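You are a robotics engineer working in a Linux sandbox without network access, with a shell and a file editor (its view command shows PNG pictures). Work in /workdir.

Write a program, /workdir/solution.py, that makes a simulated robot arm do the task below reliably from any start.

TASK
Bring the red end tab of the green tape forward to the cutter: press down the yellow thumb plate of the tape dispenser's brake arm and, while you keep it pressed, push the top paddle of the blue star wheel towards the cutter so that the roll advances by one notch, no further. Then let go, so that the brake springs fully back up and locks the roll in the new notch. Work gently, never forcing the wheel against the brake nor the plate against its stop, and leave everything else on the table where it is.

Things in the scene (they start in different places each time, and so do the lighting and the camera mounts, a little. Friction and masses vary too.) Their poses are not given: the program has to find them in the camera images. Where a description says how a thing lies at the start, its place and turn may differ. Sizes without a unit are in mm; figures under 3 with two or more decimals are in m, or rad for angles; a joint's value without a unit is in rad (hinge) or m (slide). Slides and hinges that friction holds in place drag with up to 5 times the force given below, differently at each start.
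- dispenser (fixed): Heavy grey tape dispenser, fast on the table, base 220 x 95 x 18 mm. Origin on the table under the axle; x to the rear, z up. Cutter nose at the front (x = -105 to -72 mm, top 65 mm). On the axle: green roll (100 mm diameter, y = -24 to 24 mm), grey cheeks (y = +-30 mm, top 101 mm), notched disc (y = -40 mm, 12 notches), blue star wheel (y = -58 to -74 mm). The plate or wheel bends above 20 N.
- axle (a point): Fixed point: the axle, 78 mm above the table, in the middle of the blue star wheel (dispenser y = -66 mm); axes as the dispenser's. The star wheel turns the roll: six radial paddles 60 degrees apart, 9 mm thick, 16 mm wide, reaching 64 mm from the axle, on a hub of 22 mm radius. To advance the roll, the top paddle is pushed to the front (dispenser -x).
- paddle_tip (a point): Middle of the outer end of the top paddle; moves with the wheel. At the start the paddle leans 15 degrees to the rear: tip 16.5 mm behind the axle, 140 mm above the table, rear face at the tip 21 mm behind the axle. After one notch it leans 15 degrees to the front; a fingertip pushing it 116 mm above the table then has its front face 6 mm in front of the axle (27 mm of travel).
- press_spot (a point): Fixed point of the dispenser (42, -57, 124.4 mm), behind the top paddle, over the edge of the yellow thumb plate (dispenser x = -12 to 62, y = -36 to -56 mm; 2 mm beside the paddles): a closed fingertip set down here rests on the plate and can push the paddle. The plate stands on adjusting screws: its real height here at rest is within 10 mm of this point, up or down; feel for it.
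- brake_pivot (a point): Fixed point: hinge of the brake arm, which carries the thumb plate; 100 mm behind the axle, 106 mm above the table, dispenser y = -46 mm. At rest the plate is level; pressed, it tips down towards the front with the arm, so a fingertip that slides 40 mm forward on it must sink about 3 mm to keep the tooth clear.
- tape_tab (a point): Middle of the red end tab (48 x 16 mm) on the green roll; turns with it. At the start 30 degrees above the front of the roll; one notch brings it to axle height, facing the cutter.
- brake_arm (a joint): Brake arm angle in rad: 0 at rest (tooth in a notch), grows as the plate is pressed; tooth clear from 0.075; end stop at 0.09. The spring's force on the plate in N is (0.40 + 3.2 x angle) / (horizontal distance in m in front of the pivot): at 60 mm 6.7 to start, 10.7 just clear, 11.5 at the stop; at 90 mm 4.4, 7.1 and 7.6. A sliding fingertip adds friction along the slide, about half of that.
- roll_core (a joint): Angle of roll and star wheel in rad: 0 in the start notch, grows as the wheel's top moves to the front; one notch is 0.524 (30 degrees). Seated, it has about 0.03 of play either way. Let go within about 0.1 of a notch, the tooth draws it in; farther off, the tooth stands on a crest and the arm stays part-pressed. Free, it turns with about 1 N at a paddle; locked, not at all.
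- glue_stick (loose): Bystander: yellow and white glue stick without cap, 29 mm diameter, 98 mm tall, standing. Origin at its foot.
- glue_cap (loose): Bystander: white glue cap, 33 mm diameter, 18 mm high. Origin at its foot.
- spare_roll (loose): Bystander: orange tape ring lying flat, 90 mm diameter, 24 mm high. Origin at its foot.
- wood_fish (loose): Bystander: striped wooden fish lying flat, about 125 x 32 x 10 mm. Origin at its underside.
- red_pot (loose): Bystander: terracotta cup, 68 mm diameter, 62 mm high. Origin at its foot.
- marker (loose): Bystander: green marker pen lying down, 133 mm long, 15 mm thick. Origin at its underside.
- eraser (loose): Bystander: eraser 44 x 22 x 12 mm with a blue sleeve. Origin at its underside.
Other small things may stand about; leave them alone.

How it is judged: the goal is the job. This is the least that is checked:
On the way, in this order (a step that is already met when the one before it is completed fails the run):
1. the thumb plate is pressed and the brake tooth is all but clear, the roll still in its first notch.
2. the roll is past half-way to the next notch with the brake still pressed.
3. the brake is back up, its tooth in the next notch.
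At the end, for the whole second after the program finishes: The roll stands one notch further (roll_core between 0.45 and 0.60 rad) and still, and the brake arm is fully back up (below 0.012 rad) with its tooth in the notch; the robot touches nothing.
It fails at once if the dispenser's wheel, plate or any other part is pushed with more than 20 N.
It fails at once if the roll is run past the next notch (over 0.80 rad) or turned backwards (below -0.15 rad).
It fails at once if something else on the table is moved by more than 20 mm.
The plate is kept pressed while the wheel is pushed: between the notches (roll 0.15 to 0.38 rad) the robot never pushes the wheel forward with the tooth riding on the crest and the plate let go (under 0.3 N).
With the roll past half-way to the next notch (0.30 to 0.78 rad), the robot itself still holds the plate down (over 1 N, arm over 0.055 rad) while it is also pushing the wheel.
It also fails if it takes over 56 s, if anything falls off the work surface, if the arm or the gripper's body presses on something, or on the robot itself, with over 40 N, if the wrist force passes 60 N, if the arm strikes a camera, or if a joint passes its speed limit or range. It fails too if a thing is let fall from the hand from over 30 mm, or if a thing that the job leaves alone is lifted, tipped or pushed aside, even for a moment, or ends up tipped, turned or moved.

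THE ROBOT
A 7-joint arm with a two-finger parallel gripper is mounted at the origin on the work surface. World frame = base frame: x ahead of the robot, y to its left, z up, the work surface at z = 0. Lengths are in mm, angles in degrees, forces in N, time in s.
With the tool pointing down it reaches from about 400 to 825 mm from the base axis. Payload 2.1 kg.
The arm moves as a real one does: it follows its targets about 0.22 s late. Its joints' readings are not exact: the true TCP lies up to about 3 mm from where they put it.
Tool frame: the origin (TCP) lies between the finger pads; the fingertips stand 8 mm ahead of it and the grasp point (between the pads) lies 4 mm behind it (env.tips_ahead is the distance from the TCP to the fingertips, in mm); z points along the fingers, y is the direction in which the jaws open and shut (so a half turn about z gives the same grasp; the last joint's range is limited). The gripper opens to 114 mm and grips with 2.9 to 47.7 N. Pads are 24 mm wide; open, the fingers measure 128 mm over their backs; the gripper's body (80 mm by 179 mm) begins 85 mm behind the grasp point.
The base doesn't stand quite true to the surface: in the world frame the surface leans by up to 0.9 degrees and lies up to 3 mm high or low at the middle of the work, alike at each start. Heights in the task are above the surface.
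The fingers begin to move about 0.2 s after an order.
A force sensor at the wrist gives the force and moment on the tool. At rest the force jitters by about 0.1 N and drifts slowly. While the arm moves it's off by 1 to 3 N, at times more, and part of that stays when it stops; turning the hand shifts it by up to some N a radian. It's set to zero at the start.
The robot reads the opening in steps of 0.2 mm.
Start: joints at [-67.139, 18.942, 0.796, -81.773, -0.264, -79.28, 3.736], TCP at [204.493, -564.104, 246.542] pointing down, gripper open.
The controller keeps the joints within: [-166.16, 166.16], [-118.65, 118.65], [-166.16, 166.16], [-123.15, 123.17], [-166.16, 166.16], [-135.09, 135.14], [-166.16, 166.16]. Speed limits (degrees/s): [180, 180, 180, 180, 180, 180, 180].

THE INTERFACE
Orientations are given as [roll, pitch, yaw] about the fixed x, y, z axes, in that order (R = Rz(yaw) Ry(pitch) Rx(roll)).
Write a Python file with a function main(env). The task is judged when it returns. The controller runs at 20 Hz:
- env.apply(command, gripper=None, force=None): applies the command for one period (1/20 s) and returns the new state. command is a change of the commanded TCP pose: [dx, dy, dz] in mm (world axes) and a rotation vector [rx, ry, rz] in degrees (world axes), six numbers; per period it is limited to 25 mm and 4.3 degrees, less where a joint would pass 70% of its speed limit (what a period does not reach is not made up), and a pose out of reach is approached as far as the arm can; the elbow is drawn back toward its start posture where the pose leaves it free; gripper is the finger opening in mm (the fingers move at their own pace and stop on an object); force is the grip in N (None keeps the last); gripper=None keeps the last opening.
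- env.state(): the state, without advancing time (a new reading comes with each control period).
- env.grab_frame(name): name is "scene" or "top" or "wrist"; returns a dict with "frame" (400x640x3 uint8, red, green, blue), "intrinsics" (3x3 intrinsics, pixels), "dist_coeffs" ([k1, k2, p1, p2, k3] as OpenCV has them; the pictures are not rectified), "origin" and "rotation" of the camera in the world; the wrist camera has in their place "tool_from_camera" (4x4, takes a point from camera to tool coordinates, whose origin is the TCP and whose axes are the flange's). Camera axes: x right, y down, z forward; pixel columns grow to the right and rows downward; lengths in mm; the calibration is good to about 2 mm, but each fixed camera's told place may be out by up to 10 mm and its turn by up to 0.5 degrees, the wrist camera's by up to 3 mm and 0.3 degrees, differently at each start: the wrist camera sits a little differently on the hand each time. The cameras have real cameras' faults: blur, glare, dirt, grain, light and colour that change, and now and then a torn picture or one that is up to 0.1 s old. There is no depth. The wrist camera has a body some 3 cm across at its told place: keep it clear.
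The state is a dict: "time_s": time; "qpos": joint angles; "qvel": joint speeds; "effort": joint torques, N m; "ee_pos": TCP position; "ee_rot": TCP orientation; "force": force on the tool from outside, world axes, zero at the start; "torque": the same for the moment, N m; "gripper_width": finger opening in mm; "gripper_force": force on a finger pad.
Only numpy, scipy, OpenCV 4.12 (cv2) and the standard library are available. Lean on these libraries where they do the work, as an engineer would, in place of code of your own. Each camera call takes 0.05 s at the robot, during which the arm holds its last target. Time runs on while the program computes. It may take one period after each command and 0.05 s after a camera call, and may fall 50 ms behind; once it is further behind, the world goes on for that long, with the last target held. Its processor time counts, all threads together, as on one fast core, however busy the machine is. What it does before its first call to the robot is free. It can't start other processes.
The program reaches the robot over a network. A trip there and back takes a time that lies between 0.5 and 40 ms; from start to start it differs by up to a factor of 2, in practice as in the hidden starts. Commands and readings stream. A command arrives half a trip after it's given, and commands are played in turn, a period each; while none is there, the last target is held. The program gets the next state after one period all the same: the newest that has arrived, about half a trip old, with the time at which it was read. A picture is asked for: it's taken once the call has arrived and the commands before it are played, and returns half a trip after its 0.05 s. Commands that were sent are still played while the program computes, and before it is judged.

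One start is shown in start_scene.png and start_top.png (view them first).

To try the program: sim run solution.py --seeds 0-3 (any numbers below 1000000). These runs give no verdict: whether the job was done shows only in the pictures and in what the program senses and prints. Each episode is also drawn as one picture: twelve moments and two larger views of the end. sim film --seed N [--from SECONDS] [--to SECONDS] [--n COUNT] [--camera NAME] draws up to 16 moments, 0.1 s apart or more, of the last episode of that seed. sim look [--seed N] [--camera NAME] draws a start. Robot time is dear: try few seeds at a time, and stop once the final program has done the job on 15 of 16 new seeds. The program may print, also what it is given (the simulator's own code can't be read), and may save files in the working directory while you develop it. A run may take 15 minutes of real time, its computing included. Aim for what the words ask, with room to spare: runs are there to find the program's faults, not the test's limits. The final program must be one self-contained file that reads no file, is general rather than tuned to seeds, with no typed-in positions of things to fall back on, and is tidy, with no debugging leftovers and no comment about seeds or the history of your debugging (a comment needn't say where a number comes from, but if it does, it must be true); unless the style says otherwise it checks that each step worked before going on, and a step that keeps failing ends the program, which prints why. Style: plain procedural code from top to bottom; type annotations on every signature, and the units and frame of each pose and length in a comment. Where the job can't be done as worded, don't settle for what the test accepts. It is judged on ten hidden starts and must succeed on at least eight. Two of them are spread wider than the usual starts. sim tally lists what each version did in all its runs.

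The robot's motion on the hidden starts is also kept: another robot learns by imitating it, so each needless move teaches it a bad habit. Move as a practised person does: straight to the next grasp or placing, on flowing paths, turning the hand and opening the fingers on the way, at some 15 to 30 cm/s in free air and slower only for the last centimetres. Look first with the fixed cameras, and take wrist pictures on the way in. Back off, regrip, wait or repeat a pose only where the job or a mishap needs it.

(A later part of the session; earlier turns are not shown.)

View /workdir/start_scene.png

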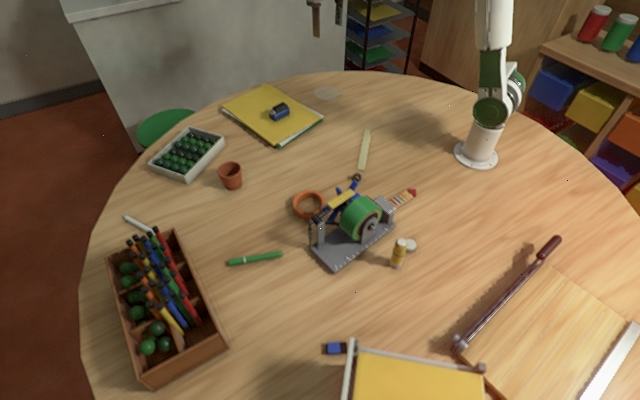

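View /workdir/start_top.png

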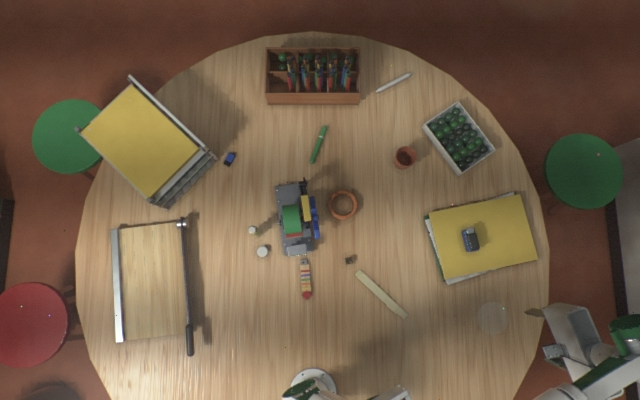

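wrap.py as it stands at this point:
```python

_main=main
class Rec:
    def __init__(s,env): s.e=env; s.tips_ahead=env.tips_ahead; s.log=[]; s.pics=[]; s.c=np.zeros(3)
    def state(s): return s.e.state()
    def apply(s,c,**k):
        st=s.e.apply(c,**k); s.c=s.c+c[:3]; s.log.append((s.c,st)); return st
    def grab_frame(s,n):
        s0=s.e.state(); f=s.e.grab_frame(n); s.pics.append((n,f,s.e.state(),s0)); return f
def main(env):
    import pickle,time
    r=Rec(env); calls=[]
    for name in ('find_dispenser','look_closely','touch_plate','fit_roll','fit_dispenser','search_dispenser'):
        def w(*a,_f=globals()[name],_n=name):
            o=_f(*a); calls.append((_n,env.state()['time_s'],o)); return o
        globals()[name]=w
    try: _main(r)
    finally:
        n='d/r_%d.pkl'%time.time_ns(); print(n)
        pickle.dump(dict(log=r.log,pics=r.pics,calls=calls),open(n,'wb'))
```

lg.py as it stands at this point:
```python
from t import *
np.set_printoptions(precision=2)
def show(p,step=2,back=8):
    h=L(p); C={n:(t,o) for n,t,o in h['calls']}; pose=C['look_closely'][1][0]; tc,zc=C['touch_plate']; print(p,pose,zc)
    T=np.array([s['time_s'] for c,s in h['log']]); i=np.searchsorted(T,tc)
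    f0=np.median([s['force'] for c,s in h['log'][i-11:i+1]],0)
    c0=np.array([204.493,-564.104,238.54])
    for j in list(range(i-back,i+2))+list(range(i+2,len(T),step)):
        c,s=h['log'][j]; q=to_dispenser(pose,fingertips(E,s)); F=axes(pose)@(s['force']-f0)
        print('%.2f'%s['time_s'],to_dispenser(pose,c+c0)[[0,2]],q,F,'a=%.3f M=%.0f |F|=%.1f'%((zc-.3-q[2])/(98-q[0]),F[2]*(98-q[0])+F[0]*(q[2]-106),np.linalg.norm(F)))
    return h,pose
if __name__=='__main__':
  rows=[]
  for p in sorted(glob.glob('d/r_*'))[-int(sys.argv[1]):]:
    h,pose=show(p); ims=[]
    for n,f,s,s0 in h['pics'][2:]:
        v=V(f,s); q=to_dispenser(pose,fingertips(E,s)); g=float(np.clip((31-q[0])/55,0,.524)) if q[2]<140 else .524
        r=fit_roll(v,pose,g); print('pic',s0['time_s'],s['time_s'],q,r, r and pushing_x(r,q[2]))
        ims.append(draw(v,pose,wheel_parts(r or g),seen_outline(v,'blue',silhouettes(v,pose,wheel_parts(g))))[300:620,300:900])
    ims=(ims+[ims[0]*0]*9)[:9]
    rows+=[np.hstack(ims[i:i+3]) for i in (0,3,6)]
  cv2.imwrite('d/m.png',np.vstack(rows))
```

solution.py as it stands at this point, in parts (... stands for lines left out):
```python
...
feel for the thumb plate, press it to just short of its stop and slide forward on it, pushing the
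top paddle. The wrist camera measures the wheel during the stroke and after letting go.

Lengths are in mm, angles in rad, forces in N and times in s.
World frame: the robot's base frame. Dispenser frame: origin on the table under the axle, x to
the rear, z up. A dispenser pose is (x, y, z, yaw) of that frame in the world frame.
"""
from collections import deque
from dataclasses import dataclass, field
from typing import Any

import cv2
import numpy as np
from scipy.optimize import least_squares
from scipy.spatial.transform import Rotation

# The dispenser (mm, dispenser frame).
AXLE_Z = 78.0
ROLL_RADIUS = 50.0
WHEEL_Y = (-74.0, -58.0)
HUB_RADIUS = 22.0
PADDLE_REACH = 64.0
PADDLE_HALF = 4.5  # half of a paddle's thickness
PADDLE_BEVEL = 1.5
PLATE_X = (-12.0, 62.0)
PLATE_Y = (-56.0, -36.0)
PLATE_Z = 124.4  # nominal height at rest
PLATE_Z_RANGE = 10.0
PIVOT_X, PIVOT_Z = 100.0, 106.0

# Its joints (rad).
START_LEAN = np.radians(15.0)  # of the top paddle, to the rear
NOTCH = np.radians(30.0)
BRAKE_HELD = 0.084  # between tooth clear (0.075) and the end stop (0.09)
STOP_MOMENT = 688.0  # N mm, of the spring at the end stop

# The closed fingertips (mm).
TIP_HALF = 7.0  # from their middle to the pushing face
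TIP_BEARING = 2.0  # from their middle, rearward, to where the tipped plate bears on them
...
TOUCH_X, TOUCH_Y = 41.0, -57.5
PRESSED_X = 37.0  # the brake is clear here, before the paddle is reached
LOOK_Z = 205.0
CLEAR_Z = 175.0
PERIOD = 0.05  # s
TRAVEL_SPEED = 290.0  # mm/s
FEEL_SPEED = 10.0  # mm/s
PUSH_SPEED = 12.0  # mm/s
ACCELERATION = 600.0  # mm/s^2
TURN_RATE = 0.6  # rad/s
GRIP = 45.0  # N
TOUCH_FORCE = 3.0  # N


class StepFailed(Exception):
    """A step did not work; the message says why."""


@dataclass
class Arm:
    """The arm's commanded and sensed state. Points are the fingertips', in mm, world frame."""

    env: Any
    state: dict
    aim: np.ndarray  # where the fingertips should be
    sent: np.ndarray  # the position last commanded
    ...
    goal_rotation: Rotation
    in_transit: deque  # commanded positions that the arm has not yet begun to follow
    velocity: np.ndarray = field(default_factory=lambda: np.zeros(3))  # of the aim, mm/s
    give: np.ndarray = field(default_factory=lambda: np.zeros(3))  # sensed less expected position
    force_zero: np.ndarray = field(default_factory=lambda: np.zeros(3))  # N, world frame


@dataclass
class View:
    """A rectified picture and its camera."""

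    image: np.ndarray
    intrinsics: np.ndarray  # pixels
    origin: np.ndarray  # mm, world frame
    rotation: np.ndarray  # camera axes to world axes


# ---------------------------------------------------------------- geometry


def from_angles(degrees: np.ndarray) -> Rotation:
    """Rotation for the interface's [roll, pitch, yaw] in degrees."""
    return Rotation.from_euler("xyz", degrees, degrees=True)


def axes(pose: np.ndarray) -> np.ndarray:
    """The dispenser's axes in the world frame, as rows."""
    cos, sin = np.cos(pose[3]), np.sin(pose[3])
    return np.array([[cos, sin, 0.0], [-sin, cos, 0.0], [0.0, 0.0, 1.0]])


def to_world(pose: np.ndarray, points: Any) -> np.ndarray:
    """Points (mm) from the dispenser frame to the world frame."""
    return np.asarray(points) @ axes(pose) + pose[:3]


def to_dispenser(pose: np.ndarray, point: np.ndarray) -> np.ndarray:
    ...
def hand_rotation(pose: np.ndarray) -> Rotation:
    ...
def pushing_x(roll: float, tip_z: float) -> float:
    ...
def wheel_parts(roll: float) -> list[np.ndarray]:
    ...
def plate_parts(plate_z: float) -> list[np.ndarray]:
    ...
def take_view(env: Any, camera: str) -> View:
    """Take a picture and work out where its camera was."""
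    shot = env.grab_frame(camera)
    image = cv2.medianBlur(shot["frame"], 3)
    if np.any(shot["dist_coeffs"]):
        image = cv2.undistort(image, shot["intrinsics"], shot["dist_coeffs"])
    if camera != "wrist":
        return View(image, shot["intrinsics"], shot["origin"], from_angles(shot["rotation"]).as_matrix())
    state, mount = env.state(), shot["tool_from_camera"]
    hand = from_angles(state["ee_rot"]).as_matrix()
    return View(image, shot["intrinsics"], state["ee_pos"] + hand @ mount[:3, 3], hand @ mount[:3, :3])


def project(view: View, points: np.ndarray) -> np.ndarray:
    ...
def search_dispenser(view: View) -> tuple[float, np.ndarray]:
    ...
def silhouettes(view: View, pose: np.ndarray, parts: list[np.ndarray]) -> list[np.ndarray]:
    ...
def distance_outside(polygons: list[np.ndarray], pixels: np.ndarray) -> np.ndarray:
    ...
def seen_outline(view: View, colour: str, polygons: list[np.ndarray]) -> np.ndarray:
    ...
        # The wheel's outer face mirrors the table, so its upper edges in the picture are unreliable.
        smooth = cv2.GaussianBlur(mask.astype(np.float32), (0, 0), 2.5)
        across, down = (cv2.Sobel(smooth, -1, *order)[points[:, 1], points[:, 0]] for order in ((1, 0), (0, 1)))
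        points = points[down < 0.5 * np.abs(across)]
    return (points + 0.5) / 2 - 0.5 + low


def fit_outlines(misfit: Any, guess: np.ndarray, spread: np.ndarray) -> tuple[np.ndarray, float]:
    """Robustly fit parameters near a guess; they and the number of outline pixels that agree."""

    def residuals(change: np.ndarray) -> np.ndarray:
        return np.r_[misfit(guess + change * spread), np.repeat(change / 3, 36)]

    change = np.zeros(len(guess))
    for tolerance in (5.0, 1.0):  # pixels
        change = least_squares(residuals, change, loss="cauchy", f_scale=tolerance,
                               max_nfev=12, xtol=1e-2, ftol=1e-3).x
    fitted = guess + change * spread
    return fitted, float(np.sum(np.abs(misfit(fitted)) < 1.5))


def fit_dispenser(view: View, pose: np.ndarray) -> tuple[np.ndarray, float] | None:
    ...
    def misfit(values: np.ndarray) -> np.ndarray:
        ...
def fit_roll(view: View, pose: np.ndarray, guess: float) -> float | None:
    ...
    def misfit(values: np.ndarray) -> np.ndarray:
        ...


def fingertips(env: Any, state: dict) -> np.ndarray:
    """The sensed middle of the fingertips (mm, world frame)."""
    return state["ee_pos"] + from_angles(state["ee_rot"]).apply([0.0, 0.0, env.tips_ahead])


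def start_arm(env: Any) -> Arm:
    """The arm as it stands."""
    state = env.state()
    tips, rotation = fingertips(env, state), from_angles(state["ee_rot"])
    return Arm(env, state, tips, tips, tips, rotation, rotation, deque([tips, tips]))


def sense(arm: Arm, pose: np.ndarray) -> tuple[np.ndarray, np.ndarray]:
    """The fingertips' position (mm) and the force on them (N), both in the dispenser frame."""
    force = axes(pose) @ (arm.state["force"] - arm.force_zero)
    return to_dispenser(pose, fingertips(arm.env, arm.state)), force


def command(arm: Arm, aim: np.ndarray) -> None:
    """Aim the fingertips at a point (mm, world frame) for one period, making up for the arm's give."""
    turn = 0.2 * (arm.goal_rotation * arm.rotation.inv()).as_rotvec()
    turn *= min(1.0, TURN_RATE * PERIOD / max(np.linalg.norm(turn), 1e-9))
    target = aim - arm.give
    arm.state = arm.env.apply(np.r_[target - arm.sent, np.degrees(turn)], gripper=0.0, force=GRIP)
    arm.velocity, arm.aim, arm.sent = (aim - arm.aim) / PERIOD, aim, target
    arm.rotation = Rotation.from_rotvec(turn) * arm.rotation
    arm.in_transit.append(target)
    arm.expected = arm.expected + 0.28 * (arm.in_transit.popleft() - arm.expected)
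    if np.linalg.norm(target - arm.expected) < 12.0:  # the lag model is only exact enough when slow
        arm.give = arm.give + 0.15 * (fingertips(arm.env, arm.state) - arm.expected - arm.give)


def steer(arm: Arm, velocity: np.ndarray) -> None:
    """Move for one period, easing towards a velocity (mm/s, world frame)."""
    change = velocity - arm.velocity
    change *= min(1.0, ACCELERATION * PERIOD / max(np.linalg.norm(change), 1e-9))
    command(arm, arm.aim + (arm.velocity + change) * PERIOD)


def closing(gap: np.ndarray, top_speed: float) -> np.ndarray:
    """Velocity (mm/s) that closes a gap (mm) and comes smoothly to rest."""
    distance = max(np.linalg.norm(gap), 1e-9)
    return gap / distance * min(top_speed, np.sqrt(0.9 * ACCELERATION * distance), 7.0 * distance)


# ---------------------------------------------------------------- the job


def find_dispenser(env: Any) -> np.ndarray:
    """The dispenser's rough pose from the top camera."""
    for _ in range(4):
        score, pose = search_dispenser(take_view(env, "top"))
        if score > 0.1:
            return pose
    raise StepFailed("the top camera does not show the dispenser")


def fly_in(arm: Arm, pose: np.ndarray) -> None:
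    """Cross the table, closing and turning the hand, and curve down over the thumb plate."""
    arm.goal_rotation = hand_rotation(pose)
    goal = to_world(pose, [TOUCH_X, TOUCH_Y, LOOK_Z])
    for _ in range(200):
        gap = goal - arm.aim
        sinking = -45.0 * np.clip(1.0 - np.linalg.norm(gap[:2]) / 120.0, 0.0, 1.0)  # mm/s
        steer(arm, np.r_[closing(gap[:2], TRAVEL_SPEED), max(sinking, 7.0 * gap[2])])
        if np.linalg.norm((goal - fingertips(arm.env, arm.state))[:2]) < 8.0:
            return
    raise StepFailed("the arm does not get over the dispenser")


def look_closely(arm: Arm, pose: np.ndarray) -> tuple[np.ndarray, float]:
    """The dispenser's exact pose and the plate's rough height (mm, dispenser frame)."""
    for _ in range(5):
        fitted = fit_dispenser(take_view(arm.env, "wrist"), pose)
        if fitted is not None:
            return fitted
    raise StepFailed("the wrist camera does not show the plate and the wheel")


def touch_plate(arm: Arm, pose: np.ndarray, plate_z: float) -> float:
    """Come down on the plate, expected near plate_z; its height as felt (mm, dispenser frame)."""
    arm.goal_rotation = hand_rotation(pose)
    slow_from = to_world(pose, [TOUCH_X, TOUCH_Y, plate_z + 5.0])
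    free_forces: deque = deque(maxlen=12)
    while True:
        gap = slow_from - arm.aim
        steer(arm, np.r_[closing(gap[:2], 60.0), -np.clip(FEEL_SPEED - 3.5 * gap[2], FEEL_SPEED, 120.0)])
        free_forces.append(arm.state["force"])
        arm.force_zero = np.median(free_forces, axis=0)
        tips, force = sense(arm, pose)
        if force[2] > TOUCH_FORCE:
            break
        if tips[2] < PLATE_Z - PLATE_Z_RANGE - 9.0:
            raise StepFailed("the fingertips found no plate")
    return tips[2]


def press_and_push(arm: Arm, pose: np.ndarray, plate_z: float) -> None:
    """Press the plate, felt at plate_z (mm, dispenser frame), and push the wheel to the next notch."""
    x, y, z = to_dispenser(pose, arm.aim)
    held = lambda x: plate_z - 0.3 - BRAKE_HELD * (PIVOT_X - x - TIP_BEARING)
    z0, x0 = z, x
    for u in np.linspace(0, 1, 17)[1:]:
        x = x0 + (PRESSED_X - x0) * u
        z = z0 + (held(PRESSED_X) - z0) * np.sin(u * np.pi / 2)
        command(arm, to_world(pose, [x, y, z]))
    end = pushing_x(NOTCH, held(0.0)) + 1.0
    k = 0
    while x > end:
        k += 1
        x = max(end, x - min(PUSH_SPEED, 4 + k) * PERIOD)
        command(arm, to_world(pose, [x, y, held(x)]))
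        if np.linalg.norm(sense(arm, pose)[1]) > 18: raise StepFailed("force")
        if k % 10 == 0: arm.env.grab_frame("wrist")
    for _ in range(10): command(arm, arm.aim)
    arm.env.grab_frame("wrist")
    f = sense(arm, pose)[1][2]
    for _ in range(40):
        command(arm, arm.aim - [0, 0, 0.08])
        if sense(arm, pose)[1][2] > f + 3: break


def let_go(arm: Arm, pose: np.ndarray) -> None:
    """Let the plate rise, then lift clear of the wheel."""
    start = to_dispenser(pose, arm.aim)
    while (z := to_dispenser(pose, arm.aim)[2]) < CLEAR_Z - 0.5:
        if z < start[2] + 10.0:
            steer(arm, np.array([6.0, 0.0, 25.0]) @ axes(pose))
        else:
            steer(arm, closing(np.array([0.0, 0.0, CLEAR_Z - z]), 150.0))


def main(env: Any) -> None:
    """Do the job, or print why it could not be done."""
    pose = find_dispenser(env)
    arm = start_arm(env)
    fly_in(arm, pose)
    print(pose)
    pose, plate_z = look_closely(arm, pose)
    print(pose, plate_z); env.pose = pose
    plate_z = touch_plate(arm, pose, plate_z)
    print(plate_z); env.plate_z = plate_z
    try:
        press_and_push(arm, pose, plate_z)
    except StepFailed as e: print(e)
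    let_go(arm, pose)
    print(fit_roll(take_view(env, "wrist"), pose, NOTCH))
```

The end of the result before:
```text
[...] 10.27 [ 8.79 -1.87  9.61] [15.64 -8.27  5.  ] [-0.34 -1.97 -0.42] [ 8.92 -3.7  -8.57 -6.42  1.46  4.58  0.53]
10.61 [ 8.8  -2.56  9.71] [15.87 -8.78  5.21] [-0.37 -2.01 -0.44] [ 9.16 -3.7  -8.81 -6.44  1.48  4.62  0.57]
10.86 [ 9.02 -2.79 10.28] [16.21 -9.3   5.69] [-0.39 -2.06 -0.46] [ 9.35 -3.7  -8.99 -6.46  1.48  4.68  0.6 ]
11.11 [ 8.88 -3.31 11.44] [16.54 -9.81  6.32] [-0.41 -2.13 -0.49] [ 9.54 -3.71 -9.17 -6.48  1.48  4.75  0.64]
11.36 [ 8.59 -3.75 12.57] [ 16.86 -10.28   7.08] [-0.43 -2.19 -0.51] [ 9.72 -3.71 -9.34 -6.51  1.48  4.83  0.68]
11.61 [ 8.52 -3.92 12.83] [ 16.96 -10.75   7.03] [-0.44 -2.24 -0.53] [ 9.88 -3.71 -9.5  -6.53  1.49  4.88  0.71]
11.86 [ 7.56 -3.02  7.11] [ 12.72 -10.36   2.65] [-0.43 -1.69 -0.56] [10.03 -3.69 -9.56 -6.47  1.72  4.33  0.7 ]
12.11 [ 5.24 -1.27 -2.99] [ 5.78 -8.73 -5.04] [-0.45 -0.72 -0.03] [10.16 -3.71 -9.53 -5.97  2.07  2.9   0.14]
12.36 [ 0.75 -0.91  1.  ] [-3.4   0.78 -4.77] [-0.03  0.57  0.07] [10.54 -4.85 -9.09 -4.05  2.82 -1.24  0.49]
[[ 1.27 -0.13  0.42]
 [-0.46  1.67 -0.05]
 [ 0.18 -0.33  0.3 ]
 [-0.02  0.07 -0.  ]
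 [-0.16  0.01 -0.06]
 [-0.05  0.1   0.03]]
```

```bash
cd /workdir; python3 - <<'E'
s=open('solution.py').read()
a=s.index('# Its joints (rad).'); b=s.index('@dataclass\nclass View')
s=s[:a]+'''STOP_MOMENT = 688.0  # N mm, of the brake's spring at the end stop

# The roll (rad).
START_LEAN = np.radians(15.0)  # of the top paddle, to the rear
NOTCH = np.radians(30.0)
ROLL_AIM = NOTCH - 0.015
ROLL_AT_PICTURE = 0.37  # where the wheel is measured during the stroke
ROLL_TOLERANCE = 0.08

# The stroke (mm, dispenser frame, for the middle of the closed fingertips).
TIP_HALF = 7.0  # from their middle to the pushing face
TOUCH_X, TOUCH_Y = 41.0, -56.5
PRESS_DEPTH = 5.15  # at TOUCH_X: the tooth is clear and the plate just short of its stop
PRESS_SLOPE = 0.07  # further depth per mm of sliding forward
LOOK_Z = 205.0
CLEAR_Z = 165.0

# The arm.
PERIOD = 0.05  # s
LAG = 0.22  # s
TRAVEL_SPEED = 290.0  # mm/s
FEEL_SPEED = 10.0  # mm/s
PUSH_SPEED = 14.0  # mm/s
ACCELERATION = 600.0  # mm/s^2
TURN_RATE = 0.6  # rad/s
RISE_PER_DRAG = 0.22  # mm/N by which the compliant arm rides up under drag
GRIP = 45.0  # N
TOUCH_FORCE = 3.0  # N
FORCE_LIMIT = 16.5  # N


class StepFailed(Exception):
    """A step did not work; the message says why."""


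@dataclass
class Arm:
    """The arm's commanded and sensed state, all in the world frame."""

    env: Any
    state: dict
    target: np.ndarray  # commanded position of the fingertips, mm
    rotation: Rotation  # commanded orientation of the hand
    goal_rotation: Rotation
    velocity: np.ndarray = field(default_factory=lambda: np.zeros(3))  # commanded, mm/s
    backlog: np.ndarray = field(default_factory=lambda: np.zeros(3))  # commanded but not yet moved, mm
    force_zero: np.ndarray = field(default_factory=lambda: np.zeros(3))  # reading in free air, N


'''+s[b:]
s=s.replace("PIVOT_X, PIVOT_Z = 100.0, 106.0\n\n","PIVOT_X = 100.0\n")
s=s.replace("from collections import deque\n","from collections import deque\nfrom collections.abc import Callable\n")
s=s.replace("misfit: Any, guess: np.ndarray, spread","misfit: Callable[[np.ndarray], np.ndarray], guess: np.ndarray,\n                 spread")
s=s.replace('''    shot = env.grab_frame(camera)
''','''    before = env.state()
    shot = env.grab_frame(camera)
''')
s=s.replace('''    state, mount = env.state(), shot["tool_from_camera"]
    hand = from_angles(state["ee_rot"]).as_matrix()
    return View(image, shot["intrinsics"], state["ee_pos"] + hand @ mount[:3, 3], hand @ mount[:3, :3])
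''','''    after, mount = env.state(), shot["tool_from_camera"]
    tcp = (before["ee_pos"] + after["ee_pos"]) / 2  # the picture falls between the two readings
    hand = from_angles([before["ee_rot"], after["ee_rot"]]).mean().as_matrix()
    return View(image, shot["intrinsics"], tcp + hand @ mount[:3, 3], hand @ mount[:3, :3])
''')
s=s.replace("def from_angles(degrees: np.ndarray)","def from_angles(degrees: ArrayLike)").replace("points: Any)","points: ArrayLike)").replace("import numpy as np\n","import numpy as np\nfrom numpy.typing import ArrayLike\n")
a=s.index('def start_arm')
s=s[:a]+'''def start_arm(env: Any) -> Arm:
    """The arm as it stands."""
    state = env.state()
    rotation = from_angles(state["ee_rot"])
    return Arm(env, state, fingertips(env, state), rotation, rotation)


def sense(arm: Arm, pose: np.ndarray) -> tuple[np.ndarray, np.ndarray]:
    """The fingertips' position (mm) and the force on them (N), both in the dispenser frame."""
    force = axes(pose) @ (arm.state["force"] - arm.force_zero)
    return to_dispenser(pose, fingertips(arm.env, arm.state)), force


def heading_for(arm: Arm, pose: np.ndarray) -> np.ndarray:
    """Where the fingertips would come to rest without further commands (mm, dispenser frame)."""
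    return to_dispenser(pose, fingertips(arm.env, arm.state) + arm.backlog)


def move(arm: Arm, pose: np.ndarray, velocity: ArrayLike) -> None:
    """Move for one period, easing towards a velocity (mm/s, dispenser frame) and the goal rotation."""
    change = np.asarray(velocity) @ axes(pose) - arm.velocity
    arm.velocity = arm.velocity + limited(change, ACCELERATION * PERIOD)
    step = arm.velocity * PERIOD
    turn = limited(0.2 * (arm.goal_rotation * arm.rotation.inv()).as_rotvec(), TURN_RATE * PERIOD)
    arm.state = arm.env.apply(np.r_[step, np.degrees(turn)], gripper=0.0, force=GRIP)
    arm.target = arm.target + step
    arm.rotation = Rotation.from_rotvec(turn) * arm.rotation
    arm.backlog = (arm.backlog + step) * LAG / (LAG + PERIOD)


def limited(vector: np.ndarray, length: float) -> np.ndarray:
    """The vector, shortened to at most a given length."""
    return vector * min(1.0, length / max(np.linalg.norm(vector), 1e-9))


def closing(gap: np.ndarray, top_speed: float) -> np.ndarray:
    """Velocity (mm/s) that closes a gap (mm) and comes smoothly to rest."""
    return limited(7.0 * gap, min(top_speed, np.sqrt(0.9 * ACCELERATION * np.linalg.norm(gap))))


# ---------------------------------------------------------------- the job


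def find_dispenser(env: Any) -> np.ndarray:
    """The dispenser's rough pose from the top camera."""
    for _ in range(4):
        score, pose = search_dispenser(take_view(env, "top"))
        if score > 0.1:
            return pose
    raise StepFailed("the top camera does not show the dispenser")


def fly_in(arm: Arm, pose: np.ndarray) -> None:
    """Cross the table, closing and turning the hand, and curve down over the thumb plate."""
    arm.goal_rotation = hand_rotation(pose)
    goal = np.array([TOUCH_X, TOUCH_Y, LOOK_Z])  # mm, dispenser frame
    for _ in range(200):
        gap = goal - to_dispenser(pose, arm.target)
        sinking = 45.0 * np.clip(1.0 - np.linalg.norm(gap[:2]) / 120.0, 0.0, 1.0)  # mm/s
        move(arm, pose, np.r_[closing(gap[:2], TRAVEL_SPEED), max(-sinking, 7.0 * gap[2])])
        if np.linalg.norm((goal - sense(arm, pose)[0])[:2]) < 8.0:
            return
    raise StepFailed("the arm does not get over the dispenser")


def look_closely(arm: Arm, pose: np.ndarray) -> tuple[np.ndarray, float]:
    """The dispenser's exact pose and the plate's rough height (mm, dispenser frame)."""
    for _ in range(5):
        fitted = fit_dispenser(take_view(arm.env, "wrist"), pose)
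        if fitted is not None:
            return fitted
    raise StepFailed("the wrist camera does not show the plate and the wheel")


def touch_plate(arm: Arm, pose: np.ndarray, x: float, plate_z: float) -> float:
    """Come down at x on the plate, expected near plate_z; the height felt (mm, dispenser frame)."""
    arm.goal_rotation = hand_rotation(pose)
    recent_forces: deque = deque(maxlen=12)
    for _ in range(200):
        gap = np.array([x, TOUCH_Y, plate_z + 4.0]) - heading_for(arm, pose)
        sinking = np.clip(FEEL_SPEED - 3.0 * gap[2], FEEL_SPEED, 120.0)
        if np.linalg.norm(gap[:2]) > max(3.0, 0.3 * (-gap[2] - 15.0)):  # line up before the paddle's height
            sinking = min(sinking, max(-2.0 * (gap[2] + 25.0), FEEL_SPEED))
        move(arm, pose, np.r_[limited(4.0 * gap[:2], 60.0), -sinking])
        recent_forces.append(arm.state["force"])
        arm.force_zero = np.median(recent_forces, axis=0)
        tips, force = sense(arm, pose)
        if force[2] > TOUCH_FORCE and tips[2] < plate_z + 15.0:
            return tips[2]
        if tips[2] < PLATE_Z - PLATE_Z_RANGE - 9.0:
            break
    raise StepFailed("the fingertips found no plate")


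def held_z(plate_z: float, x: float) -> float:
    """Height of fingertips at x that hold the brake open (mm, dispenser frame)."""
    return plate_z - PRESS_DEPTH - PRESS_SLOPE * (TOUCH_X - x)


def press_and_push(arm: Arm, pose: np.ndarray, plate_z: float) -> str | None:
    """Press the plate, at rest at plate_z (mm, dispenser frame), and slide the wheel to the next notch.

    Returns why the stroke was broken off, or None.
    """
    end_z = held_z(plate_z, 0.0)
    end_x, picture_x = pushing_x(ROLL_AIM, end_z), pushing_x(ROLL_AT_PICTURE, end_z)
    pressed = measured = False
    load = sense(arm, pose)[1]  # smoothed force, N
    for step in range(240):
        tips, force = sense(arm, pose)
        load_change = 0.5 * (force - load)
        load = load + load_change
        if np.linalg.norm(force) > FORCE_LIMIT:
            return "the plate or the wheel resists too hard"

        # Follow the tipping plate, and yield if it bears harder than its spring can: that is the stop.
        excess = max(0.0, load[2] - STOP_MOMENT / (PIVOT_X - tips[0]))
        too_high = tips[2] - held_z(plate_z, tips[0]) - 0.04 * excess**2
        pressed = pressed or too_high < 0.5
        if pressed and load[2] < TOUCH_FORCE:
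            return "the fingertips are not on the plate"

        if tips[0] < picture_x and not measured:
            measured = True
            roll = fit_roll(take_view(arm.env, "wrist"), pose, ROLL_AT_PICTURE)
            x_then = (tips[0] + to_dispenser(pose, fingertips(arm.env, arm.env.state()))[0]) / 2
            if roll is not None:
                end_x += np.clip(x_then - pushing_x(roll, end_z), -3.5, 3.5)
        if tips[0] < end_x + 0.4:
            return None

        # The first millimetres forward only load the compliant arm against the plate's friction.
        forward = FEEL_SPEED if step < 18 else 0.0
        if pressed:
            forward = np.clip(5.0 * (heading_for(arm, pose)[0] - end_x), 3.0, PUSH_SPEED)
        sideways = 1.5 * (np.clip(tips[1], TOUCH_Y - 1.5, TOUCH_Y + 1.5) - tips[1])
        down = min(3.0 * too_high, FEEL_SPEED) + PRESS_SLOPE * forward + RISE_PER_DRAG * load_change[0] / PERIOD
        move(arm, pose, [-forward, sideways, -down])
    return "the stroke makes no headway"


def let_go(arm: Arm, pose: np.ndarray, free_offset: np.ndarray) -> float:
    """Unload the arm, let the plate rise and lift clear; the height to which the plate followed.

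    free_offset is the commanded less the sensed position of the unloaded arm. The sideways load is
    taken back first, or the arm would spring forward and overrun the notch. In mm, dispenser frame.
    """
    start = sense(arm, pose)[0]
    goal = np.array([start[0] + 4.0, start[1], CLEAR_Z]) + free_offset
    followed = start[2]
    for _ in range(100):
        tips, force = sense(arm, pose)
        if force[2] > 2.0 and tips[2] < start[2] + 12.0:
            followed = tips[2]
        if tips[2] > CLEAR_Z - 2.0:
            return followed
        gap = goal - to_dispenser(pose, arm.target)
        still_on_plate = CLEAR_Z - gap[2] < start[2] + 11.0
        move(arm, pose, np.r_[closing(gap[:2], 45.0), closing(gap[2:], 18.0 if still_on_plate else 150.0)])
    raise StepFailed("the hand does not lift clear")


def read_roll(arm: Arm, pose: np.ndarray) -> float:
    """The roll's angle, seen from above the wheel."""
    for guess in (NOTCH, NOTCH / 2, 0.0, NOTCH):
        roll = fit_roll(take_view(arm.env, "wrist"), pose, guess)
        if roll is not None:
            return roll
    raise StepFailed("the wrist camera does not show where the wheel stands")


def advance_roll(env: Any) -> None:
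    """The whole job; a stroke that falls short is taken up again from where the wheel stands."""
    pose = find_dispenser(env)
    arm = start_arm(env)
    fly_in(arm, pose)
    pose, plate_z = look_closely(arm, pose)
    roll = 0.0
    for _ in range(3):
        felt_z = touch_plate(arm, pose, TOUCH_X - (PADDLE_REACH - 2.0) * roll, plate_z)
        if roll == 0.0:  # between the notches the plate is not at its rest height
            plate_z = felt_z
        free_offset = to_dispenser(pose, arm.target) - heading_for(arm, pose)
        trouble = press_and_push(arm, pose, plate_z)
        brake_up = let_go(arm, pose, free_offset) > plate_z - 3.0
        roll = read_roll(arm, pose)
        if brake_up and abs(roll - NOTCH) < ROLL_TOLERANCE:
            print(f"done: the roll stands at {roll:.2f} rad and the brake is up")
            return
        print(f"the roll stands at {roll:.2f} rad: {trouble or 'it has not locked in the next notch'}")
        if roll > NOTCH - 0.04:
            raise StepFailed("pushing further would not help")
        if roll < ROLL_TOLERANCE:
            roll = 0.0
    raise StepFailed("the roll does not advance")


def main(env: Any) -> None:
    """Do the job, or print why it could not be done."""
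    try:
        advance_roll(env)
    except StepFailed as reason:
        print(f"stopped: {reason}")
'''
open('solution.py','w').write(s)
w=open('wrap.py').read().replace("'search_dispenser')","'search_dispenser','press_and_push','let_go')").replace("        n='d/r_","        print(' | '.join('%s %.1f %s'%(a,b,np.round(np.hstack([c]) if not isinstance(c,tuple) else np.hstack(c),3) if c is not None and not isinstance(c,str) else c) for a,b,c in calls if a not in('find_dispenser','look_closely')))\n        n='d/r_").replace("    import pickle,time","    import pickle,time\n    np.set_printoptions(suppress=True)")
open('wrap.py','w').write(w)
l=open('lg.py').read()
l=l.replace("'a=%.3f M=%.0f |F|=%.1f'%((zc-.3-q[2])/(98-q[0]),","'hi=%.2f M=%.0f |F|=%.1f'%(q[2]-held_z(zc,q[0]),")
l=l.replace("ims=(ims+[ims[0]*0]*9)[:9]","ims=(ims+[ims[0]*0]*9)[:3]").replace("for i in (0,3,6)","for i in (0,)").replace("back=8","back=2")
open('lg.py','w').write(l)
E
cat solution.py wrap.py > dev.py; sim run dev.py --seeds 6-7; python3 lg.py 2
```

```text
seed 6: ran (12.71 s, 0.18 s of it while the program computed)
  peaks (forces smoothed over 0.04 s; joint_speed as a share of its limit): {'wrist_N': 14.5, 'joint_speed': 0.37}
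  printed:
    done: the roll stands at 0.51 rad and the brake is up
    search_dispenser 0.3 [  0.651 520.382  41.981   0.     -0.279] | fit_dispenser 3.4 [526.031  42.819   0.838  -0.268 133.085] | touch_plate 5.3 [131.63] | fit_roll 9.2 [0.409] | press_and_push 9.7 None | let_go 11.3 [131.574] | fit_roll 11.4 [0.514]
    d/r_1799216296124580507.pkl
seed 7: ran (13.48 s, 0.16 s of it while the program computed)
  peaks (forces smoothed over 0.04 s; joint_speed as a share of its limit): {'wrist_N': 14.77, 'joint_speed': 0.25}
  printed:
    done: the roll stands at 0.52 rad and the brake is up
    search_dispenser 0.2 [  0.736 537.362 207.66    0.      0.07 ] | fit_dispenser 4.0 [543.01  211.115   0.665   0.01  120.839] | touch_plate 5.9 [120.802] | fit_roll 9.9 [0.4] | press_and_push 10.3 None | let_go 12.1 [120.82] | fit_roll 12.2 [0.517]
    d/r_1799216298089359247.pkl
seed 6 drawn, picture: /workdir/pics/film_11_6.png
seed 7 drawn, picture: /workdir/pics/film_11_7.png
2 run
d/r_1799216296124580507.pkl [526.03  42.82   0.84  -0.27] 131.62976689890357
5.21 [ 40.94 129.64] [ 40.85 -56.64 132.13] [-0.08 -0.07 -0.1 ] hi=5.66 M=-8 |F|=0.1
5.26 [ 40.95 129.14] [ 40.86 -56.64 131.72] [-0.18 -0.01  1.89] hi=5.25 M=103 |F|=1.9
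5.31 [ 40.96 128.64] [ 40.87 -56.65 131.63] [-0.68  0.02  4.01] hi=5.16 M=211 |F|=4.1
5.36 [ 40.46 128.11] [ 40.89 -56.66 131.53] [-1.09  0.04  5.98] hi=5.06 M=313 |F|=6.1
5.41 [ 39.96 127.62] [ 40.79 -56.66 131.27] [-1.77 -0.01  6.57] hi=4.80 M=331 |F|=6.8
5.51 [ 38.96 126.72] [ 40.65 -56.66 130.8 ] [-2.49 -0.41  7.69] hi=4.34 M=379 |F|=8.1
5.61 [ 37.96 125.78] [ 40.44 -56.66 130.29] [-2.53 -0.44  8.43] hi=3.85 M=424 |F|=8.8
5.71 [ 36.96 124.69] [ 40.17 -56.67 129.64] [-2.06 -0.3   8.91] hi=3.22 M=467 |F|=9.2
5.81 [ 35.96 123.72] [ 39.86 -56.69 128.89] [-1.98 -0.58  9.7 ] hi=2.49 M=518 |F|=9.9
5.91 [ 34.96 122.88] [ 39.5  -56.69 128.04] [-1.21 -0.31 10.19] hi=1.67 M=569 |F|=10.3
6.01 [ 33.96 122.24] [ 39.15 -56.68 127.21] [-0.87 -0.27 10.44] hi=0.86 M=596 |F|=10.5
6.11 [ 32.76 121.87] [ 38.81 -56.66 126.42] [-0.67 -0.17 11.4 ] hi=0.10 M=661 |F|=11.4
6.21 [ 31.36 121.7 ] [ 38.64 -56.68 125.94] [-0.19  0.27 13.58] hi=-0.37 M=802 |F|=13.6
6.31 [ 29.96 121.73] [ 38.65 -56.7  125.88] [-0.32  0.26 14.41] hi=-0.44 M=849 |F|=14.4
6.41 [ 28.56 121.85] [ 38.65 -56.7  125.85] [-0.57  0.63 14.69] hi=-0.47 M=860 |F|=14.7
6.51 [ 27.16 122.04] [ 38.62 -56.69 125.87] [ 0.38  0.68 13.79] hi=-0.44 M=826 |F|=13.8
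6.61 [ 25.76 121.95] [ 38.54 -56.68 125.93] [ 2.48  0.49 12.09] hi=-0.38 M=769 |F|=12.4
6.71 [ 24.36 121.58] [ 38.47 -56.65 125.98] [ 4.29  0.61 10.7 ] hi=-0.32 M=722 |F|=11.5
6.81 [ 22.96 121.16] [ 38.4  -56.66 125.99] [6.15 1.24 9.83] hi=-0.31 M=709 |F|=11.7
6.91 [ 21.56 120.76] [ 38.33 -56.66 126.  ] [7.5  1.28 8.99] hi=-0.30 M=687 |F|=11.8
7.01 [ 20.16 120.48] [ 37.22 -56.9  125.85] [ 7.24  1.47 10.45] hi=-0.36 M=779 |F|=12.8
7.11 [ 18.76 120.38] [ 36.36 -57.07 125.79] [ 7.33  1.49 10.68] hi=-0.36 M=803 |F|=13.0
7.21 [ 17.36 120.35] [ 35.21 -57.28 125.68] [ 7.93  0.87 10.87] hi=-0.39 M=838 |F|=13.5
7.31 [ 15.96 120.4 ] [ 33.76 -57.48 125.56] [ 6.76  1.16 11.38] hi=-0.41 M=864 |F|=13.3
7.41 [ 14.56 120.62] [ 32.38 -57.66 125.53] [ 7.3   0.89 10.92] hi=-0.34 M=859 |F|=13.2
7.51 [ 13.16 120.53] [ 30.99 -57.84 125.5 ] [8.05 0.58 9.2 ] hi=-0.28 M=774 |F|=12.2
7.61 [ 11.76 120.36] [ 29.76 -57.96 125.48] [ 7.69  0.54 10.33] hi=-0.21 M=855 |F|=12.9
7.71 [ 10.36 120.35] [ 28.15 -58.07 125.45] [ 7.85  1.18 10.3 ] hi=-0.13 M=872 |F|=13.0
7.81 [  8.96 120.3 ] [ 26.49 -58.21 125.22] [7.75 0.84 9.91] hi=-0.24 M=857 |F|=12.6
7.91 [  7.56 120.31] [ 25.07 -58.28 125.11] [7.82 0.62 9.98] hi=-0.25 M=877 |F|=12.7
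8.01 [  6.16 120.34] [ 23.66 -58.36 125.04] [7.82 0.57 9.84] hi=-0.23 M=881 |F|=12.6
8.11 [  4.76 120.29] [ 21.98 -58.43 124.87] [ 7.21  0.47 10.05] hi=-0.28 M=900 |F|=12.4
8.21 [  3.36 120.44] [ 20.52 -58.51 124.82] [7.25 0.27 9.54] hi=-0.23 M=875 |F|=12.0
8.31 [  1.96 120.31] [ 19.01 -58.55 124.69] [7.68 0.15 9.15] hi=-0.25 M=866 |F|=11.9
8.41 [  0.56 120.37] [ 17.21 -58.59 124.56] [6.44 0.46 9.12] hi=-0.26 M=857 |F|=11.2
8.51 [ -0.84 120.47] [ 15.85 -58.62 124.49] [7.11 0.3  8.87] hi=-0.22 M=860 |F|=11.4
8.61 [ -2.24 120.36] [ 14.15 -58.63 124.34] [6.84 0.21 8.85] hi=-0.26 M=867 |F|=11.2
8.71 [ -3.64 120.46] [ 12.5  -58.64 124.25] [6.55 0.17 9.35] hi=-0.23 M=919 |F|=11.4
8.81 [ -5.04 120.45] [ 11.05 -58.65 124.15] [ 6.73 -0.04  8.26] hi=-0.23 M=840 |F|=10.7
8.91 [ -6.44 120.46] [  9.31 -58.65 124.03] [ 6.2  -0.31  8.52] hi=-0.24 M=868 |F|=10.5
9.01 [ -7.84 120.45] [  7.88 -58.64 123.97] [6.61 0.25 8.5 ] hi=-0.19 M=885 |F|=10.8
9.11 [ -9.24 120.42] [  6.37 -58.65 123.91] [6.15 0.08 7.94] hi=-0.14 M=838 |F|=10.0
9.30 [ -9.96 120.48] [  3.58 -58.66 123.73] [ 6.19 -0.48  7.93] hi=-0.13 M=859 |F|=10.1
9.40 [-10.26 120.49] [  2.71 -58.67 123.65] [ 6.38 -0.55  7.56] hi=-0.15 M=833 |F|=9.9
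9.50 [-10.56 120.53] [  1.99 -58.66 123.57] [ 6.29 -0.7   7.45] hi=-0.18 M=826 |F|=9.8
9.60 [-10.86 120.6 ] [  1.5  -58.66 123.51] [ 6.33 -0.4   7.4 ] hi=-0.20 M=825 |F|=9.7
9.70 [ -9.79 121.12] [  1.12 -58.66 123.46] [ 6.35 -0.37  7.07] hi=-0.23 M=795 |F|=9.5
9.80 [ -5.39 122.92] [  0.86 -58.66 123.45] [ 6.34 -0.46  6.97] hi=-0.22 M=787 |F|=9.4
9.90 [ -1.   124.72] [  0.88 -58.65 123.58] [ 5.91 -0.07  5.25] hi=-0.09 M=614 |F|=7.9
10.00 [  2.63 126.52] [  0.98 -58.66 124.4 ] [ 3.46 -0.34  5.61] hi=0.72 M=608 |F|=6.6
10.10 [  4.17 128.32] [  1.25 -58.72 125.02] [ 0.27 -0.06  6.55] hi=1.32 M=639 |F|=6.6
10.20 [  4.82 130.12] [  1.45 -58.72 125.94] [ 0.26 -0.65  6.12] hi=2.23 M=596 |F|=6.2
10.30 [  5.1  131.92] [  1.84 -58.79 127.32] [-0.65 -0.44  5.73] hi=3.59 M=537 |F|=5.8
10.40 [  5.22 133.72] [  2.24 -58.82 128.69] [-1.68 -0.7   5.39] hi=4.92 M=478 |F|=5.7
10.50 [  5.27 137.02] [  2.61 -58.82 130.09] [-1.31 -0.29  5.07] hi=6.30 M=452 |F|=5.2
10.60 [  5.3  146.32] [  3.   -58.81 131.57] [-1.34 -0.69  4.31] hi=7.75 M=375 |F|=4.6
10.70 [  5.3  155.45] [  4.2  -58.19 133.49] [ 0.39 -0.3  -0.57] hi=9.59 M=-43 |F|=0.8
10.80 [  5.3  160.58] [  4.72 -57.52 140.47] [ 0.11 -0.22 -0.72] hi=16.53 M=-63 |F|=0.8
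10.90 [  5.3  162.74] [  4.97 -57.7  149.19] [ 0.27 -0.72  0.68] hi=25.23 M=75 |F|=1.0
11.00 [  5.3  163.66] [  4.81 -57.98 155.87] [0.17 0.   0.66] hi=31.92 M=70 |F|=0.7
11.10 [  5.3  164.04] [  4.41 -58.38 159.88] [-0.18 -0.02  0.11] hi=35.96 M=1 |F|=0.2
11.20 [  5.3  164.21] [  4.76 -58.64 162.07] [0.63 0.02 0.08] hi=38.13 M=43 |F|=0.6
11.30 [  5.3  164.28] [  4.96 -58.87 163.17] [ 0.05 -0.16  0.09] hi=39.21 M=11 |F|=0.2
pic 9.1083 9.2 [  4.95 -58.66 123.83] 0.40879654901184714 4.7627389422233275
pic 11.3 11.3917 [  5.11 -59.09 163.69] 0.5145261314230968 -10.481724525092378
d/r_1799216298089359247.pkl [543.01 211.11   0.67   0.01] 120.80171775189994
5.83 [ 40.94 118.76] [ 40.93 -57.23 121.22] [-0.21 -0.08  0.15] hi=5.58 M=5 |F|=0.3
5.88 [ 40.95 118.26] [ 40.93 -57.2  120.92] [-0.1   0.01  2.52] hi=5.27 M=142 |F|=2.5
5.92 [ 40.97 117.76] [ 40.95 -57.18 120.8 ] [-0.3  -0.19  4.49] hi=5.15 M=252 |F|=4.5
5.97 [ 40.47 117.23] [ 40.94 -57.19 120.7 ] [-0.84 -0.46  5.93] hi=5.05 M=326 |F|=6.0
6.03 [ 39.97 116.75] [ 40.86 -57.17 120.37] [-0.85 -0.33  6.54] hi=4.73 M=361 |F|=6.6
6.12 [ 38.97 115.77] [ 40.77 -57.17 119.87] [-1.49 -0.62  7.24] hi=4.23 M=393 |F|=7.4
6.22 [ 37.97 114.83] [ 40.73 -57.17 119.62] [-1.96 -0.75  7.74] hi=3.99 M=417 |F|=8.0
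6.33 [ 36.97 113.8 ] [ 40.56 -57.16 119.  ] [-1.48 -0.82  8.52] hi=3.38 M=470 |F|=8.7
6.42 [ 35.97 112.73] [ 40.38 -57.16 118.28] [-1.06 -0.68  9.3 ] hi=2.67 M=523 |F|=9.4
6.53 [ 34.97 111.81] [ 40.2  -57.17 117.51] [-0.48 -0.55  9.87] hi=1.91 M=565 |F|=9.9
6.62 [ 33.97 111.1 ] [ 40.   -57.16 116.72] [-0.05 -0.58 11.04] hi=1.14 M=640 |F|=11.1
6.72 [ 32.97 110.63] [ 39.83 -57.16 115.91] [ 0.15 -0.08 11.4 ] hi=0.34 M=664 |F|=11.4
6.83 [ 31.57 110.49] [ 39.73 -57.18 115.25] [-0.1  -0.03 13.48] hi=-0.31 M=785 |F|=13.5
6.92 [ 30.17 110.53] [ 39.73 -57.18 115.16] [-0.18 -0.08 14.92] hi=-0.40 M=868 |F|=14.9
7.03 [ 28.77 110.71] [ 39.73 -57.16 115.14] [-0.13 -0.27 15.28] hi=-0.42 M=889 |F|=15.3
7.12 [ 27.37 110.81] [ 39.65 -57.14 115.18] [ 1.5  -0.3  13.97] hi=-0.37 M=829 |F|=14.1
7.22 [ 25.97 110.59] [ 39.59 -57.14 115.23] [ 3.26  0.09 12.58] hi=-0.32 M=765 |F|=13.0
7.33 [ 24.57 110.23] [ 39.52 -57.16 115.26] [ 4.98  0.95 11.29] hi=-0.29 M=706 |F|=12.4
7.42 [ 23.17 109.89] [ 39.45 -57.15 115.29] [ 6.53  1.02 10.77] hi=-0.26 M=691 |F|=12.6
7.53 [ 21.77 109.51] [ 39.27 -57.19 115.33] [ 7.61  1.56 10.59] hi=-0.20 M=693 |F|=13.1
7.62 [ 20.37 109.31] [ 38.23 -57.39 115.18] [ 8.31  1.46 10.46] hi=-0.27 M=701 |F|=13.4
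7.72 [ 18.97 109.1 ] [ 37.21 -57.56 115.09] [ 8.44  1.33 10.37] hi=-0.29 M=707 |F|=13.4
7.83 [ 17.57 109.1 ] [ 36.09 -57.74 114.98] [ 8.7   1.29 10.75] hi=-0.33 M=744 |F|=13.9
7.92 [ 16.17 109.07] [ 34.58 -57.94 114.83] [ 8.07  1.02 11.55] hi=-0.37 M=804 |F|=14.1
8.03 [ 14.77 109.19] [ 32.99 -58.14 114.7 ] [ 7.09  0.41 12.29] hi=-0.39 M=861 |F|=14.2
8.12 [ 13.37 109.46] [ 31.47 -58.3  114.65] [ 6.63  0.85 11.2 ] hi=-0.33 M=803 |F|=13.0
8.22 [ 11.97 109.51] [ 30.16 -58.42 114.61] [ 7.74  0.5  10.12] hi=-0.28 M=753 |F|=12.7
8.32 [ 10.57 109.24] [ 29.29 -58.46 114.81] [ 8.64  0.41 10.32] hi=-0.02 M=785 |F|=13.5
8.43 [  9.17 108.99] [ 27.97 -58.5  115.05] [ 8.57  0.72 10.87] hi=0.31 M=839 |F|=13.9
8.53 [  7.77 108.89] [ 25.97 -58.63 114.65] [ 7.91  0.52 10.71] hi=0.05 M=840 |F|=13.3
8.62 [  6.37 108.87] [ 24.41 -58.71 114.34] [ 7.99  0.34 10.75] hi=-0.15 M=858 |F|=13.4
8.72 [  4.97 108.89] [ 22.98 -58.76 114.16] [ 8.17  0.11 10.55] hi=-0.23 M=858 |F|=13.3
8.82 [  3.57 108.86] [ 21.44 -58.82 114.01] [ 7.81  0.25 10.27] hi=-0.28 M=849 |F|=12.9
8.93 [  2.17 108.94] [ 20.01 -58.86 113.94] [7.5  0.1  9.94] hi=-0.24 M=835 |F|=12.5
9.03 [  0.77 108.9 ] [ 18.55 -58.9  113.83] [7.96 0.45 9.8 ] hi=-0.25 M=841 |F|=12.6
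9.12 [ -0.63 108.95] [ 16.79 -58.93 113.68] [7.23 0.04 9.69] hi=-0.28 M=842 |F|=12.1
9.22 [ -2.03 109.07] [ 15.29 -58.96 113.6 ] [7.24 0.26 9.47] hi=-0.25 M=838 |F|=11.9
9.32 [ -3.43 109.08] [ 13.8  -58.98 113.51] [ 7.61 -0.01  9.3 ] hi=-0.24 M=840 |F|=12.0
9.43 [ -4.83 109.11] [ 12.02 -59.01 113.35] [ 6.69 -0.13  9.34] hi=-0.28 M=852 |F|=11.5
9.53 [ -6.23 109.23] [ 10.48 -59.01 113.27] [ 6.35 -0.11  9.29] hi=-0.25 M=859 |F|=11.3
9.62 [ -7.63 109.23] [  9.04 -59.01 113.17] [6.81 0.11 8.74] hi=-0.25 M=826 |F|=11.1
9.72 [ -9.   109.14] [  8.   -59.02 113.2 ] [7.21 0.   8.4 ] hi=-0.14 M=808 |F|=11.1
9.93 [ -9.93 109.1 ] [  5.16 -59.04 113.13] [ 7.11 -0.42  8.56] hi=-0.01 M=845 |F|=11.1
10.03 [-10.23 109.12] [  4.28 -59.04 113.08] [7.06 0.13 8.64] hi=-0.00 M=860 |F|=11.2
10.12 [-10.53 109.16] [  3.64 -59.04 113.02] [6.93 0.26 8.64] hi=-0.02 M=864 |F|=11.1
10.22 [-10.83 109.17] [  3.16 -59.04 112.98] [6.7  0.12 8.11] hi=-0.02 M=816 |F|=10.5
10.32 [ -9.77 109.73] [  2.75 -59.03 112.94] [6.76 0.05 8.14] hi=-0.04 M=823 |F|=10.6
10.43 [ -5.43 111.53] [  2.46 -59.04 112.9 ] [ 6.79 -0.06  7.83] hi=-0.05 M=795 |F|=10.4
10.53 [ -1.09 113.33] [  2.47 -59.03 113.05] [ 6.69 -0.35  5.79] hi=0.09 M=601 |F|=8.9
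10.62 [  3.13 115.13] [  2.42 -59.02 113.87] [ 4.36 -0.53  6.4 ] hi=0.92 M=646 |F|=7.8
10.72 [  5.34 116.93] [  2.63 -59.07 114.42] [ 1.03 -0.99  6.45] hi=1.45 M=624 |F|=6.6
10.82 [  6.27 118.73] [  2.74 -59.12 115.06] [ 0.27 -0.57  6.32] hi=2.09 M=604 |F|=6.3
10.93 [  6.66 120.53] [  2.92 -59.16 116.27] [-0.59 -0.42  5.75] hi=3.29 M=541 |F|=5.8
11.03 [  6.83 122.33] [  3.17 -59.21 117.42] [-1.28 -0.47  5.33] hi=4.42 M=490 |F|=5.5
11.12 [  6.9  124.13] [  3.37 -59.21 118.82] [-1.97 -0.83  4.79] hi=5.80 M=428 |F|=5.3
11.22 [  6.94 130.43] [  3.59 -59.21 120.1 ] [-2.62 -1.18  4.59] hi=7.07 M=396 |F|=5.4
11.32 [  6.95 142.03] [  4.46 -58.93 121.63] [-1.72 -1.43  0.63] hi=8.54 M=32 |F|=2.3
11.43 [  6.95 152.28] [  7.26 -57.07 125.89] [ 0.1  -0.45 -0.35] hi=12.60 M=-30 |F|=0.6
11.53 [  6.95 159.12] [  5.84 -57.94 135.32] [-0.34 -0.51 -0.33] hi=22.13 M=-40 |F|=0.7
11.62 [  6.95 162.14] [  6.19 -58.12 145.68] [ 0.15 -0.01  0.73] hi=32.47 M=73 |F|=0.7
11.72 [  6.95 163.41] [  6.74 -58.35 153.85] [-0.13 -0.46  0.  ] hi=40.59 M=-6 |F|=0.5
11.82 [  6.95 163.94] [  6.81 -58.65 158.84] [ 0.09 -0.27 -0.45] hi=45.58 M=-36 |F|=0.5
11.93 [  6.95 164.17] [  6.85 -58.92 161.53] [ 0.45 -0.15 -0.03] hi=48.27 M=22 |F|=0.5
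12.03 [  6.95 164.27] [  6.88 -59.14 162.88] [ 0.34 -0.01 -0.07] hi=49.62 M=13 |F|=0.4
pic 9.775 9.875 [  5.83 -59.03 113.17] 0.40074110542033914 6.624968798984067
pic 12.075 12.1667 [  6.98 -59.46 163.74] 0.5173706220533694 -10.752685612426085
```

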